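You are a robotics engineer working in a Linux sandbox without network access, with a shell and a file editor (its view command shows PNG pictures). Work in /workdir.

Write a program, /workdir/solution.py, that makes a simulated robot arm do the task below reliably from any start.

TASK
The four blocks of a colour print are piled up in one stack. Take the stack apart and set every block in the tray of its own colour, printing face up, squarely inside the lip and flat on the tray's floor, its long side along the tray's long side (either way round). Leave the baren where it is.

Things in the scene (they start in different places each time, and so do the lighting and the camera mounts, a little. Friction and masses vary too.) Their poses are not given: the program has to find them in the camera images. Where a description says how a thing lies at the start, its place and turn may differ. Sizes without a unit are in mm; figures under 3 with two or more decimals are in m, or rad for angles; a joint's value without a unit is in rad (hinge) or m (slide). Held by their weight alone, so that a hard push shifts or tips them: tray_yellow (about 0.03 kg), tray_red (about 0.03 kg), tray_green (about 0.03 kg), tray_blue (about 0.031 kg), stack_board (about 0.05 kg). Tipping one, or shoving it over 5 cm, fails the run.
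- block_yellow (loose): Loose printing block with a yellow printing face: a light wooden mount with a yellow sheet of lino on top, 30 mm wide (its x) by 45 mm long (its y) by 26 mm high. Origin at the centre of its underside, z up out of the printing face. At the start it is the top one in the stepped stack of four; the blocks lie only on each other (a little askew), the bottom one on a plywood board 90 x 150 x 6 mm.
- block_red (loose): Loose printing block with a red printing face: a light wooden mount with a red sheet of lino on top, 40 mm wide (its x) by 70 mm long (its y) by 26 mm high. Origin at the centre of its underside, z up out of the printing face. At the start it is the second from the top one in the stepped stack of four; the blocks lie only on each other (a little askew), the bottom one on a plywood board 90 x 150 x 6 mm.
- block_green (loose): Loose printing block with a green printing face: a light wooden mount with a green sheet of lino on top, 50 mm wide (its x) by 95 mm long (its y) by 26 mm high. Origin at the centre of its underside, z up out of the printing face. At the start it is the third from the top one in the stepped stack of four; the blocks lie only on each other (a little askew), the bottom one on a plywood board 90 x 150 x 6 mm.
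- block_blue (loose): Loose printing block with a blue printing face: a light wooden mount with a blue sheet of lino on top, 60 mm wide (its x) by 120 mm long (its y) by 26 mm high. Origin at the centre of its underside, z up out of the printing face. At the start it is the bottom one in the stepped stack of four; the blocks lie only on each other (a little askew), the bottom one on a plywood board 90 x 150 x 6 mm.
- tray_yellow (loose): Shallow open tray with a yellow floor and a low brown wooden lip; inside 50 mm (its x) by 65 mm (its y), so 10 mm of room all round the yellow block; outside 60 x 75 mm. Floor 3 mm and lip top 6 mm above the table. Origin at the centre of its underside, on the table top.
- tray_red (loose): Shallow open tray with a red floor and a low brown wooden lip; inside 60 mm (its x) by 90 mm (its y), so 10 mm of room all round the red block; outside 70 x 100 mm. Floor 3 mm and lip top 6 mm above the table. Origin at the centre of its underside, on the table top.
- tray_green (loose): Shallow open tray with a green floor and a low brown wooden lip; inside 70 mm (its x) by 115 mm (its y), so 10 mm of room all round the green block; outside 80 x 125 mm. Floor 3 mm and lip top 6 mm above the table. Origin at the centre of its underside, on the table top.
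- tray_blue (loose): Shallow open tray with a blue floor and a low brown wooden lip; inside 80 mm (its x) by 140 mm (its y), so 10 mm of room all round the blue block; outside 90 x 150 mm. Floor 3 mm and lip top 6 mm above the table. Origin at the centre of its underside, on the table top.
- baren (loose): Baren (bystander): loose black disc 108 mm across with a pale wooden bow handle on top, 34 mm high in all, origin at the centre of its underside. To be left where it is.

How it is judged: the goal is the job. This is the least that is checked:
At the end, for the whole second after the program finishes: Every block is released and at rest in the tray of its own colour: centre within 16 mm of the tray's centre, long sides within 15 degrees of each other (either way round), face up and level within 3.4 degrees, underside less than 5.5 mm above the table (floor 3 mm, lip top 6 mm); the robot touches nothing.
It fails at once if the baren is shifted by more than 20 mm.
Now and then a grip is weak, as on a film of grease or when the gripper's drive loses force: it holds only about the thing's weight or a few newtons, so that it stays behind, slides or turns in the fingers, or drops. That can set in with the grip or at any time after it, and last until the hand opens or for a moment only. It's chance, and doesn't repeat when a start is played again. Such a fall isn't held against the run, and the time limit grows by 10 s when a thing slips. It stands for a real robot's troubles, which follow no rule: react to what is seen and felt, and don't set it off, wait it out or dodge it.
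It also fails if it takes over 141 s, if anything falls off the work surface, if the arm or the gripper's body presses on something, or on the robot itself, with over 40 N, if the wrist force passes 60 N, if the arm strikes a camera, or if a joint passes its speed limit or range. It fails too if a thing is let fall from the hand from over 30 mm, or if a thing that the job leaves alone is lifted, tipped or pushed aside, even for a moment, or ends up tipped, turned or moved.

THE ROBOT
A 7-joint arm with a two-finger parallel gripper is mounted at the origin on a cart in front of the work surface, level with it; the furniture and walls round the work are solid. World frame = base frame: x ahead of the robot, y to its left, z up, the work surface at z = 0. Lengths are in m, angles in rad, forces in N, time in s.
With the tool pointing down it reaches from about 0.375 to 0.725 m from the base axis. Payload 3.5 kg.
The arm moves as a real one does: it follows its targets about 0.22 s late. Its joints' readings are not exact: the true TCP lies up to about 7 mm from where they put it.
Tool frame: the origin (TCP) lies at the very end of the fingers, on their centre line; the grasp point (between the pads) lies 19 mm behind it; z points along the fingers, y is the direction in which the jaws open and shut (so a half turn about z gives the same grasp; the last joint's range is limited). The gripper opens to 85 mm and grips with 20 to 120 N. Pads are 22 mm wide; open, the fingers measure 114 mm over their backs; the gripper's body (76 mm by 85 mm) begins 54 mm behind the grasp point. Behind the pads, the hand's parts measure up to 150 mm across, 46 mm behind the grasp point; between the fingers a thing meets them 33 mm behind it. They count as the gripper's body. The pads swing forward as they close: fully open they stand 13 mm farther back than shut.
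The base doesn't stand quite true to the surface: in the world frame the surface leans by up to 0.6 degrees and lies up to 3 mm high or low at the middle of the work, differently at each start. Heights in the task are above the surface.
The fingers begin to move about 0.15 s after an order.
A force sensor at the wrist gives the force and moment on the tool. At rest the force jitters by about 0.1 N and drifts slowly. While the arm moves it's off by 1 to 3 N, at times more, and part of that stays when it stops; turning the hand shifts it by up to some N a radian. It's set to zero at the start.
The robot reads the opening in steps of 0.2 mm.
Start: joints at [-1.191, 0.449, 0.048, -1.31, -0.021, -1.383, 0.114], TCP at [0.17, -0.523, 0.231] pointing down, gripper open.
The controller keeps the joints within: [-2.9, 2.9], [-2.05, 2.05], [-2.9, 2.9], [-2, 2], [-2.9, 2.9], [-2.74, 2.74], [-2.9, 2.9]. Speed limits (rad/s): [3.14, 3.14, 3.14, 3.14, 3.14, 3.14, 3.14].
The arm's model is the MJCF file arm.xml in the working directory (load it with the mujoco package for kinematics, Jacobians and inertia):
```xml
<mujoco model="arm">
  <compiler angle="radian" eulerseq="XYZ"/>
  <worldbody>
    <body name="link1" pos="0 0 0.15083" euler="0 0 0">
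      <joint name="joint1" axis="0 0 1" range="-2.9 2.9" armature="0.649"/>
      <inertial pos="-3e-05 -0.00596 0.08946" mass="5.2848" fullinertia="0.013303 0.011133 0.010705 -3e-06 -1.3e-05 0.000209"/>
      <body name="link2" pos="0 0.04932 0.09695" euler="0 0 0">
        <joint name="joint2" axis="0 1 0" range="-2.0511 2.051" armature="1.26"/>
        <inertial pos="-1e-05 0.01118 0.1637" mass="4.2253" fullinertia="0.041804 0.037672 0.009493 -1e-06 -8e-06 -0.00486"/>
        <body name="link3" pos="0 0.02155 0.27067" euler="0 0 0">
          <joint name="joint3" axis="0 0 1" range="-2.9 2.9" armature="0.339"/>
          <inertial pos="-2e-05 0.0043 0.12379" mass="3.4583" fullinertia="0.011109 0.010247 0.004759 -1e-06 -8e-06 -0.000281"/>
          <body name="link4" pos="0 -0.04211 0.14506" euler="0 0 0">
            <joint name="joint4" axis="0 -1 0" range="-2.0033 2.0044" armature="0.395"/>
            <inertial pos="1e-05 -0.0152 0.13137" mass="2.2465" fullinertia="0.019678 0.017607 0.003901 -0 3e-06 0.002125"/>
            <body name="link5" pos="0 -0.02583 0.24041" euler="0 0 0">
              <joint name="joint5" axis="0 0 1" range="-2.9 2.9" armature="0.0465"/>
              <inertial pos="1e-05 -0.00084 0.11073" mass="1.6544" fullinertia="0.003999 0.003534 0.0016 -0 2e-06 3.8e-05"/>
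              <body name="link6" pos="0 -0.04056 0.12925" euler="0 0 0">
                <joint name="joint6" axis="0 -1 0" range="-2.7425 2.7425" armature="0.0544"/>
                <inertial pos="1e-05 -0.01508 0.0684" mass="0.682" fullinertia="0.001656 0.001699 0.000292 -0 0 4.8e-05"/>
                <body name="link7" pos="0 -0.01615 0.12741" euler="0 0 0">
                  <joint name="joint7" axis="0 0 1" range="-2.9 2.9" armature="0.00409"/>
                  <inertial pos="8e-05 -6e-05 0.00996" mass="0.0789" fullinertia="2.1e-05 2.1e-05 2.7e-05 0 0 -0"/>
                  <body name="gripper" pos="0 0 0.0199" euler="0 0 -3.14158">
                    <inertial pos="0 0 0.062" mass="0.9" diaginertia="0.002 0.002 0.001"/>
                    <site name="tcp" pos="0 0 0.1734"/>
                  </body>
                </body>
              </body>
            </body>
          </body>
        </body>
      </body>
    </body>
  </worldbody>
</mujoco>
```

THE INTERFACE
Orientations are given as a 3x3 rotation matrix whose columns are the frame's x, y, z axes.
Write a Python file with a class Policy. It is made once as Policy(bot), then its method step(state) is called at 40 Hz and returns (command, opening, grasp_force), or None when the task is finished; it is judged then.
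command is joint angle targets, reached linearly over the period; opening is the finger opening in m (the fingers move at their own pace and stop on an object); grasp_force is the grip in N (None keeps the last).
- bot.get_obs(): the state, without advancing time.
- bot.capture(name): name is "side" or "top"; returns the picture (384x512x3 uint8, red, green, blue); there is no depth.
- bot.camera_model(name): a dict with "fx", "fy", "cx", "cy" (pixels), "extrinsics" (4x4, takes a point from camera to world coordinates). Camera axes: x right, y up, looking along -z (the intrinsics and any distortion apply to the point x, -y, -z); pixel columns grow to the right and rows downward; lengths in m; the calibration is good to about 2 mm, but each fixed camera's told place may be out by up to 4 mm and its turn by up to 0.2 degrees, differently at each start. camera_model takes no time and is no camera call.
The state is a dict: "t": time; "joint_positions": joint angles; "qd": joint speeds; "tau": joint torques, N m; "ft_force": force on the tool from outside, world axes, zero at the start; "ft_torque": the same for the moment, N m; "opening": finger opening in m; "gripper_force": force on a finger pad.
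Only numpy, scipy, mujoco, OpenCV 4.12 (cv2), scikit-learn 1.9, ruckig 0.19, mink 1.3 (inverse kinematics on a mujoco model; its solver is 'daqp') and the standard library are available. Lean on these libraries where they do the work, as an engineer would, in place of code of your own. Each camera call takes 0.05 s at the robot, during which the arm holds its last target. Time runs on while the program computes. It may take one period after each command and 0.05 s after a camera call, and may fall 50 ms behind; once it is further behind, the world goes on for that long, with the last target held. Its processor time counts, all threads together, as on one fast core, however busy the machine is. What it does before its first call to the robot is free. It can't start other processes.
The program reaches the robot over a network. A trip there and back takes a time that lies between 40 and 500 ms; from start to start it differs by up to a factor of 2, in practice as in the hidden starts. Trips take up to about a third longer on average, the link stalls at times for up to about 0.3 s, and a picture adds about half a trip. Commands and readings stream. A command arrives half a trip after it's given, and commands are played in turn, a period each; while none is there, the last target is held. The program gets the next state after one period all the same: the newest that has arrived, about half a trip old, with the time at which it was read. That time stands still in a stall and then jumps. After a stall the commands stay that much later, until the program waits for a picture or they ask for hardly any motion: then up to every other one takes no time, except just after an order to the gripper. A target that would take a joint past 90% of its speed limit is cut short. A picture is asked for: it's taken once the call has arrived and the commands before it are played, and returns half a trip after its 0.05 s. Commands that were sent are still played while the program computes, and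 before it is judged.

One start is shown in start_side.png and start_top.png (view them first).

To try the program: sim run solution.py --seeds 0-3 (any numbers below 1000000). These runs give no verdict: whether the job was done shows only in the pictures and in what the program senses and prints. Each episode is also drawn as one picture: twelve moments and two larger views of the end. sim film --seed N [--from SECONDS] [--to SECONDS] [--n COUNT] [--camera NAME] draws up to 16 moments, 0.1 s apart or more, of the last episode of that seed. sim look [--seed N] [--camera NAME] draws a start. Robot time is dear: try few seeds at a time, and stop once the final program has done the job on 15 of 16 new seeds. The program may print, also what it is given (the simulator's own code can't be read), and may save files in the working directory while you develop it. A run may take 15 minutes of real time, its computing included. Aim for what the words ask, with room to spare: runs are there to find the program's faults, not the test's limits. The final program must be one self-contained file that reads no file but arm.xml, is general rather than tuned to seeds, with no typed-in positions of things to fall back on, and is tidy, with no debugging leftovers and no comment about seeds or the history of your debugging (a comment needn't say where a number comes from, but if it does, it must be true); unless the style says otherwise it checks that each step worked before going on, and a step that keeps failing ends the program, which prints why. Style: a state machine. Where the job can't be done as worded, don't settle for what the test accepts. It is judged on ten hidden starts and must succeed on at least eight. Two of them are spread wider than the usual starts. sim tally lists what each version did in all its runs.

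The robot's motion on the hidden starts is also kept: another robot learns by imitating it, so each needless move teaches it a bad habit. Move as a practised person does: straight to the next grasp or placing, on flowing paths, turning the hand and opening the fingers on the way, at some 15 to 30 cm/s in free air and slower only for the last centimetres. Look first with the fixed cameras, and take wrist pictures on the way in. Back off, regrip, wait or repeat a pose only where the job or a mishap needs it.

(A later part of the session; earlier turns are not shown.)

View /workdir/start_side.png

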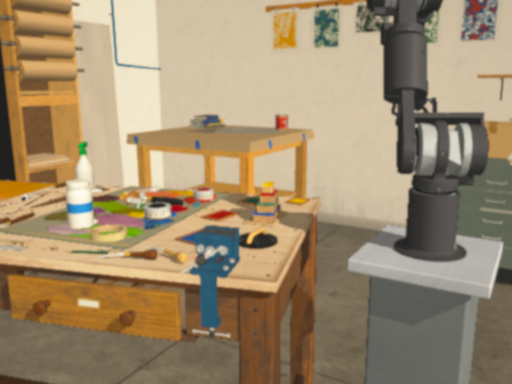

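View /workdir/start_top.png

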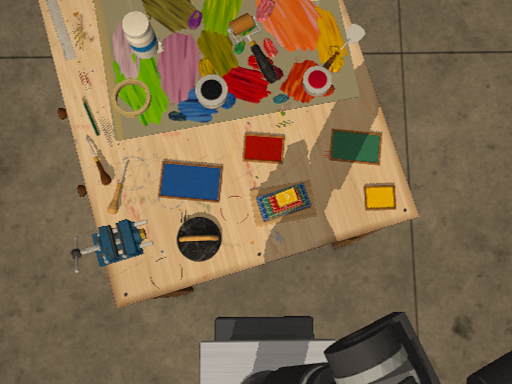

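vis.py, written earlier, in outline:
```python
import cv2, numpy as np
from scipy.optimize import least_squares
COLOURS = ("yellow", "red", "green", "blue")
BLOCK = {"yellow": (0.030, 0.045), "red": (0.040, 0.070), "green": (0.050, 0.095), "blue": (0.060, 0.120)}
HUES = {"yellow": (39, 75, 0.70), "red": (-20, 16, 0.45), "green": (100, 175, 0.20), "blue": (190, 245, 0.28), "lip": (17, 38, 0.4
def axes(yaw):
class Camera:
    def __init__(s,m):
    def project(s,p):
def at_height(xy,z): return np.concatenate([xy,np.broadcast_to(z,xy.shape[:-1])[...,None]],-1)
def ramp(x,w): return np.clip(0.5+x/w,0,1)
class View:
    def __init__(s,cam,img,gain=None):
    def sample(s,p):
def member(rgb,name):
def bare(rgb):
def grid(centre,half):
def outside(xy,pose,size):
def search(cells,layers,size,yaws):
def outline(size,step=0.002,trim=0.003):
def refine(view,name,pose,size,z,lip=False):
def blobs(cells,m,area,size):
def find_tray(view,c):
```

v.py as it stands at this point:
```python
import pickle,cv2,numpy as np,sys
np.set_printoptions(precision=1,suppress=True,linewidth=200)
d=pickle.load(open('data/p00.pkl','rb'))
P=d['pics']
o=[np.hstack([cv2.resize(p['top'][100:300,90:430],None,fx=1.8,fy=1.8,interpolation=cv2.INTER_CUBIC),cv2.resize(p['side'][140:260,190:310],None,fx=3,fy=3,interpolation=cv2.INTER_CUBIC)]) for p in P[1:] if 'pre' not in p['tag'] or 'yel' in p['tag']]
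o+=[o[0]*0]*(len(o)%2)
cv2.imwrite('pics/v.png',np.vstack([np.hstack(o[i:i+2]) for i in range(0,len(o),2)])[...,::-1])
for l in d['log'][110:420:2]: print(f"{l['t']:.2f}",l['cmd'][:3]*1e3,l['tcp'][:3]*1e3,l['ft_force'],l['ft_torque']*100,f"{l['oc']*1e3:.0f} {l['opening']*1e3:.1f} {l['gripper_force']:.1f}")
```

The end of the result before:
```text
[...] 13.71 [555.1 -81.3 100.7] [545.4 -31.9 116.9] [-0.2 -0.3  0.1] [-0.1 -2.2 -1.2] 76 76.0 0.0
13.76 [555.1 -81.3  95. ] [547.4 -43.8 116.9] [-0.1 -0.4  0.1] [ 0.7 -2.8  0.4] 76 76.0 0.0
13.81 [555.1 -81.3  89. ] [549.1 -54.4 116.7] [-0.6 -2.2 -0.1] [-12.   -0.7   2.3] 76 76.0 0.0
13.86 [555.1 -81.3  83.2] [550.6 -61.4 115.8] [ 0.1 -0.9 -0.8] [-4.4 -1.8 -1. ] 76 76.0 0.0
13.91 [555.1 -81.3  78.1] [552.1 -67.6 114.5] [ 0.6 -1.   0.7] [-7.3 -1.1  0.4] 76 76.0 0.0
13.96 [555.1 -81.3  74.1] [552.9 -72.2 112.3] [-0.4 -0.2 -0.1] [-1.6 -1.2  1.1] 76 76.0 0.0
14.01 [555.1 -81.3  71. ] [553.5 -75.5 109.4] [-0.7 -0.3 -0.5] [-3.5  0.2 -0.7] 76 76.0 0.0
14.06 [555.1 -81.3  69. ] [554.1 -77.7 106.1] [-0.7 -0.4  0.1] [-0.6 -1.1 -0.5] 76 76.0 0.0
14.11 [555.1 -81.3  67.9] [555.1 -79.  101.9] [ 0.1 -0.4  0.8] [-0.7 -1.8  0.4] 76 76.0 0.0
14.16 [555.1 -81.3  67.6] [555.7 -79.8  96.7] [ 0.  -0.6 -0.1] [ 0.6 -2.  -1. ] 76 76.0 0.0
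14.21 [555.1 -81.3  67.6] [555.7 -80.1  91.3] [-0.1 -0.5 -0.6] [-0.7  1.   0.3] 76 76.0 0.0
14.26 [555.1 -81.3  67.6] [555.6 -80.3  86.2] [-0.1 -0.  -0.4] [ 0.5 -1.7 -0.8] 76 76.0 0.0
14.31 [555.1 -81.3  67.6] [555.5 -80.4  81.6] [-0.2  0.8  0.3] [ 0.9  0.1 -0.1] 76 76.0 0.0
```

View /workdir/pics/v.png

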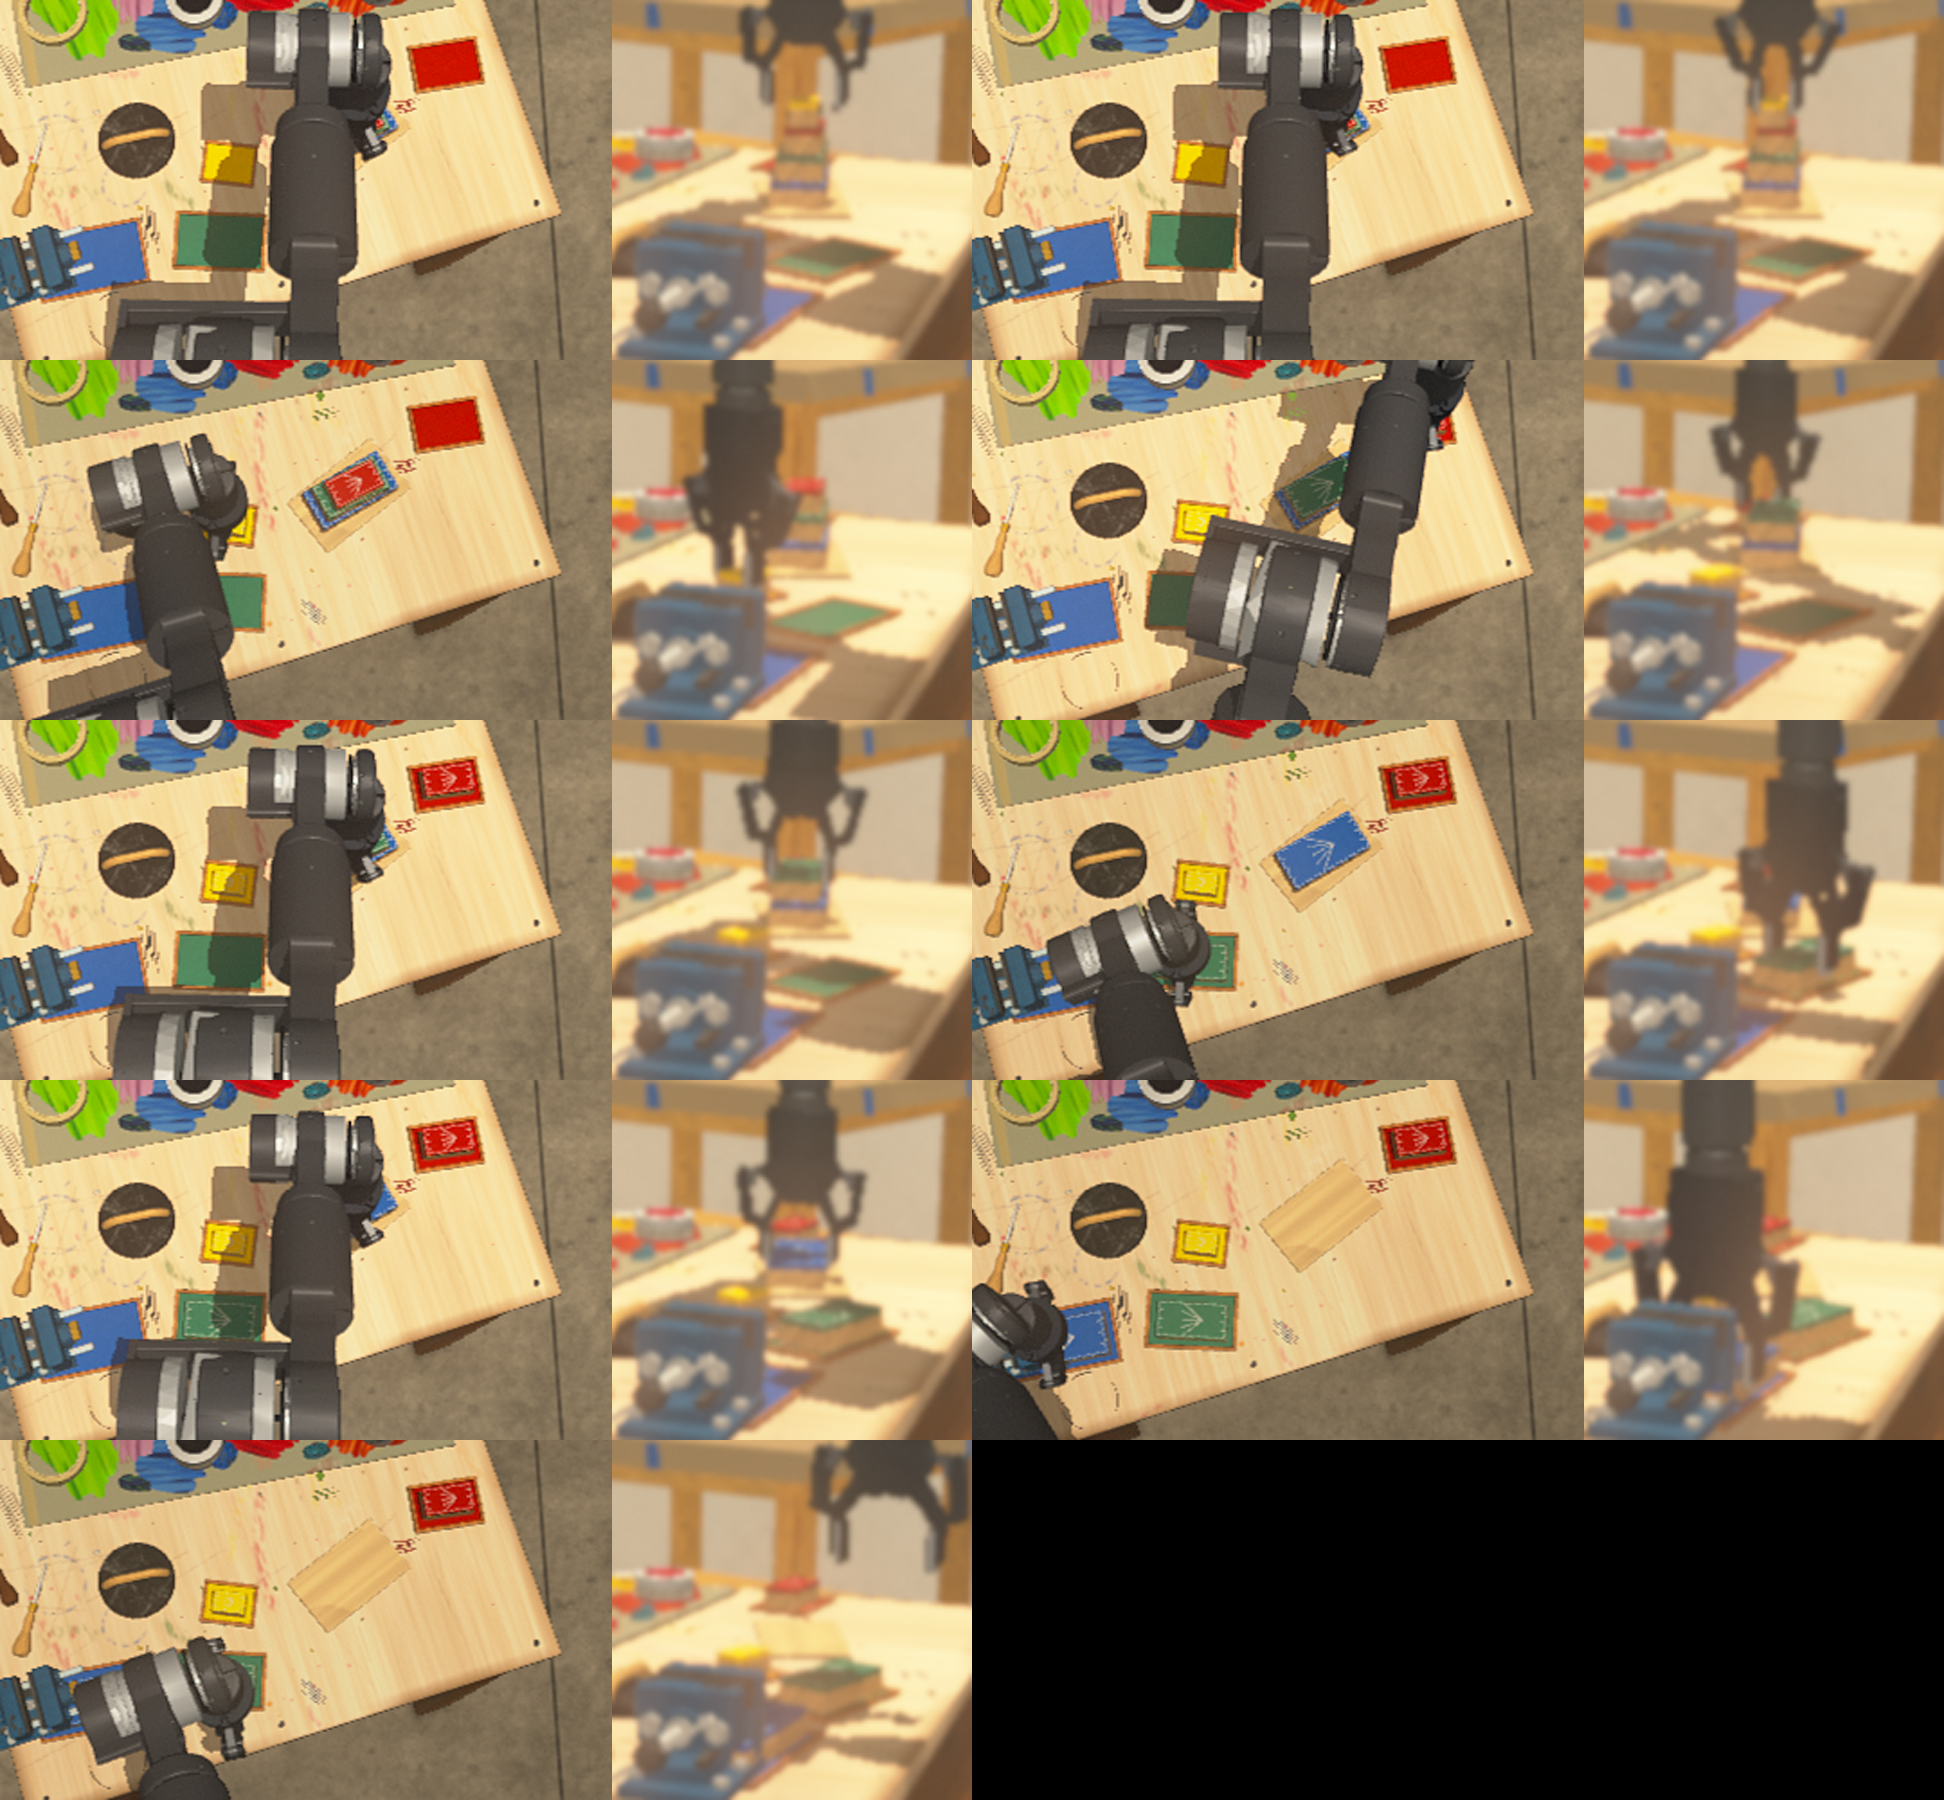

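```bash
cd /workdir; cat > v.py <<'E'
import pickle,cv2,numpy as np,sys
from vis import *
np.set_printoptions(precision=1,suppress=True,linewidth=200)
d=pickle.load(open('data/p00.pkl','rb'))
P={p['tag']:p for p in d['pics']}; cam=Camera(d['top_m']); g=View(cam,P['start']['top']).gain; trays,st=d['info']
def rect(tag,pose,z):
    v=View(cam,P[tag]['top'],g); xy=np.stack(np.meshgrid(np.arange(-.05,.05,.0005),np.arange(-.08,.08,.0005),indexing='ij'),-1)
    r=v.sample(at_height(pose[:2]+xy@axes(pose[2]).T,z)); 
    w=r.min(-1)/r.max(-1)
    return np.vstack([r,np.repeat(w[...,None],3,-1)])
a=[rect('start',st['yellow'][0],.110),rect('downyellow',st['red'][0],.084),rect('downred',st['green'][0],.058),rect('downgreen',st['blue'][0],.032),rect('gripblue',trays['yellow'],.029)]
b=[rect('downblue',trays[c],.029) for c in COLOURS]+[rect('gripblue',trays['green'],.029)]
cv2.imwrite('pics/v.png',cv2.resize((np.vstack([np.hstack(a),np.hstack(b)])*255).clip(0,255).astype(np.uint8)[...,::-1],None,fx=1.2,fy=1.2))
last=-9
for i,l in enumerate(d['log']):
    if np.linalg.norm(l['ft_force'])>4 and l['t']>13:
        if l['t']-last>1.5:
            for m in d['log'][i-2:i+16:2]: print(f"{m['t']:.2f}",m['cmd'][:3]*1e3,m['tcp'][:3]*1e3,m['ft_force'],m['ft_torque']*100,f"{m['oc']*1e3:.0f} {m['opening']*1e3:.1f} {m['gripper_force']:.1f}")
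            print()
        last=l['t']
E
python3 v.py
```

View /workdir/pics/v.png

```text
15.32 [555.1 -81.3  67.6] [555.1 -81.3  67.6] [ 0.8 -0.   0.6] [-3.2 12.4  1.1] 0 44.4 0.8
15.37 [555.1 -81.3  67.6] [554.6 -81.4  67.9] [-0.9  1.1  6.1] [25.3 12.3  1. ] 0 38.7 41.6
15.43 [555.1 -81.3  67.6] [554.9 -81.5  67.9] [ 0.2  1.3 10.7] [25.9  1.1 -0. ] 0 38.7 41.3
15.47 [555.1 -81.3  67.6] [554.9 -81.5  67.9] [ 0.   1.2 11.7] [24.7  1.1  0.3] 0 38.7 41.4
15.53 [555.1 -81.3  67.6] [554.9 -81.5  67.9] [0.3 1.  9.7] [24.2 -3.3  2.1] 0 38.7 41.2
15.57 [555.1 -81.3  67.6] [554.9 -81.5  67.9] [0.2 1.3 9.8] [25.  -2.4 -0.9] 0 38.7 41.2
15.62 [555.1 -81.3  67.6] [554.9 -81.5  67.9] [0.3 1.4 9.8] [24.5 -2.8  0.4] 0 38.7 41.2
15.68 [555.1 -81.3  67.6] [554.9 -81.5  67.9] [0.4 1.  9.9] [23.5 -2.5  2. ] 0 38.7 41.2
15.72 [555.1 -81.3  67.6] [554.9 -81.5  67.9] [ 0.1  1.2 10.1] [24.7 -4.4 -0.1] 0 38.7 41.2

19.18 [ 654.4 -219.9    8.6] [ 654.4 -219.9   11.6] [0.  0.2 3.6] [7.2 2.7 0.4] 0 38.7 40.8
19.23 [ 654.4 -219.9    8.6] [ 654.4 -219.9   11.6] [0.3 0.4 4.8] [ 9.4 -0.2 -0.3] 0 38.7 40.8
19.27 [ 654.4 -219.9    8.6] [ 654.4 -219.9   11.5] [0.4 0.8 7.4] [13.4  0.8 -0.7] 0 38.7 41.1
19.32 [ 654.4 -219.9    8.6] [ 654.4 -219.9   11.5] [0.5 0.7 9.8] [15.3  1.   0.6] 0 38.7 41.3
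19.38 [ 654.4 -219.9    8.6] [ 654.4 -219.9   11.5] [ 0.7  0.8 11.5] [18.7  3.2  0.2] 0 38.7 41.5
19.42 [ 654.4 -219.9    8.6] [ 654.4 -219.9   11.5] [ 0.6  0.8 12.3] [16.9  2.4  0.2] 0 38.7 41.6
19.48 [ 654.4 -219.9    8.6] [ 654.4 -219.9   11.5] [ 0.3  1.2 13. ] [21.2 10.1  0.9] 0 38.7 41.7
19.52 [ 654.4 -219.9    8.6] [ 654.4 -219.9   11.5] [-0.2  1.4 13.5] [25.8 16.2 -1.3] 0 38.7 41.7
19.57 [ 654.4 -219.9    8.6] [ 654.4 -219.9   11.4] [-0.2  1.3 14. ] [27.  22.3  1.5] 0 38.7 41.8

23.62 [555.8 -78.6  40. ] [555.8 -78.5  40. ] [-0.1 -0.2  0.1] [ 0.  -1.5  1.3] 0 56.1 0.0
23.68 [555.8 -78.6  40. ] [555.9 -78.6  40.2] [-5.3  3.1 29.4] [83.1 50.3  1.3] 0 48.8 39.0
23.73 [555.8 -78.6  40. ] [556.8 -78.7  40.3] [0.4 0.6 6.3] [12.7 -5.   0.2] 0 48.6 42.6
23.77 [555.8 -78.6  40. ] [556.8 -78.7  40.3] [ 0.6  1.1 12. ] [13.9  6.6  0.5] 0 48.6 43.3
23.82 [555.8 -78.6  40. ] [556.8 -78.7  40.3] [ 0.6  0.7 11.1] [13.7  3.2  0.5] 0 48.6 43.2
23.88 [555.8 -78.6  40. ] [556.8 -78.7  40.3] [ 0.8  0.8 11.2] [11.5  4.7 -0.5] 0 48.6 43.2
23.93 [555.8 -78.6  40. ] [556.8 -78.7  40.3] [ 0.5  0.8 11.2] [12.2  6.   1.1] 0 48.6 43.2
23.98 [555.8 -78.6  40. ] [556.8 -78.7  40.3] [ 0.7  0.8 11.2] [13.1  5.9  0.3] 0 48.6 43.2
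24.02 [555.8 -78.6  40. ] [556.8 -78.7  40.3] [ 0.5  0.9 11. ] [11.9  4.6  0.1] 0 48.6 43.2

27.44 [412.8 103.1   9.3] [412.8 103.1  13.5] [-0.1  0.2 -0.9] [ 0.3 -1.5 -0.2] 0 48.6 41.9
27.48 [412.8 103.1   9. ] [412.8 103.1  13.2] [-1.8  0.2  6.8] [ 2.8 18.7 -1.5] 0 48.6 42.8
27.54 [412.8 103.1   9. ] [413.  103.1  13. ] [-3.5 -0.7 15.4] [-14.8  34.5  -1.5] 0 48.6 43.6
27.59 [412.8 103.1   9. ] [413.1 103.2  13. ] [-4.8 -1.4 22.8] [-20.1  60.   -0.8] 0 48.6 44.4
27.64 [412.8 103.1   9. ] [413.3 103.2  12.9] [-6.5 -1.3 30. ] [-22.4  92.8  -2.9] 0 48.8 45.1
27.69 [412.8 103.1   9. ] [413.4 103.2  12.9] [-7.7 -1.2 37.2] [-17.2 127.4  -4.6] 0 48.8 45.9
27.74 [412.8 103.1   9. ] [413.6 103.2  12.8] [-9.  -0.5 43.9] [ -6.7 161.   -3.4] 0 48.8 46.6
27.79 [412.8 103.1   9. ] [413.7 103.2  12.8] [-10.1  -0.1  48.6] [ -0.5 185.4  -4.9] 0 48.8 47.1
27.83 [412.8 103.1   9. ] [413.8 103.2  12.8] [-10.4   0.1  51.7] [  5.2 200.2  -2.2] 0 48.8 47.4

32.33 [557.5 -79.4  12. ] [557.6 -79.3  12. ] [ 0.2 -0.1 -0.1] [ 1.  -0.2  1.5] 0 65.9 0.0
32.38 [557.5 -79.4  12. ] [556.3 -79.4  12.3] [-0.1  2.  28.2] [77.3 -4.  -1. ] 0 59.0 38.0
32.43 [557.5 -79.4  12. ] [556.6 -79.4  12.4] [-0.   0.7  8.4] [22.9 -7.3  0.5] 0 58.6 45.7
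32.48 [557.5 -79.4  12. ] [556.6 -79.4  12.4] [-0.   1.5 14.9] [34.3 -0.9  0.8] 0 58.6 46.4
32.53 [557.5 -79.4  12. ] [556.6 -79.4  12.4] [-0.3  1.5 13.4] [31.5 -3.9  0.6] 0 58.6 46.3
32.58 [557.5 -79.4  12. ] [556.6 -79.4  12.4] [-0.   1.3 13.5] [30.6 -3.3  2.8] 0 58.6 46.3
32.63 [557.5 -79.4  12. ] [556.6 -79.4  12.4] [-0.2  1.5 13.7] [31.2 -4.4  1.9] 0 58.6 46.3
32.68 [557.5 -79.4  12. ] [556.6 -79.4  12.4] [-0.1  1.2 13.6] [31.9 -4.7  0.7] 0 58.6 46.3
32.68 [557.5 -79.4  12. ] [556.6 -79.4  12.4] [-0.1  1.2 13.6] [31.9 -4.7  0.7] 0 58.6 46.3

36.57 [392.1 279.3   9.3] [392.2 279.3  12.4] [-0.2 -0.1 -1.5] [ 2.9 -1.5 -0.1] 0 58.6 44.7
36.61 [392.1 279.3   9. ] [392.2 279.3  12.1] [-0.8 -0.2  4.8] [ 7.6  1.1 -0.6] 0 58.6 45.4
36.67 [392.1 279.3   9. ] [392.2 279.3  12. ] [-1.3 -0.1 11.5] [ 8.4 -7.3 -1. ] 0 58.6 46.1
36.72 [392.1 279.3   9. ] [392.2 279.2  11.9] [-1.7 -0.6 16.6] [10.8 -7.7 -2.1] 0 58.6 46.6
36.77 [392.1 279.3   9. ] [392.2 279.2  11.9] [-1.6 -0.3 21.4] [11.6 -7.4 -2.8] 0 58.6 47.1
36.82 [392.1 279.3   9. ] [392.2 279.2  11.9] [-2.5 -0.7 24.7] [ 2.5 11.2 -2.2] 0 58.6 47.5
36.87 [392.1 279.3   9. ] [392.2 279.3  11.9] [-3.4 -1.1 27.5] [-5.3 27.2 -4.4] 0 58.6 47.7
36.92 [392.1 279.3   9. ] [392.2 279.3  11.8] [-4.3 -1.7 29.2] [-12.7  41.1  -2.7] 0 58.6 47.9
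36.97 [392.1 279.3   9. ] [392.2 279.3  11.8] [-4.5 -1.9 30.3] [-18.6  51.5  -2.5] 0 58.6 48.0
```

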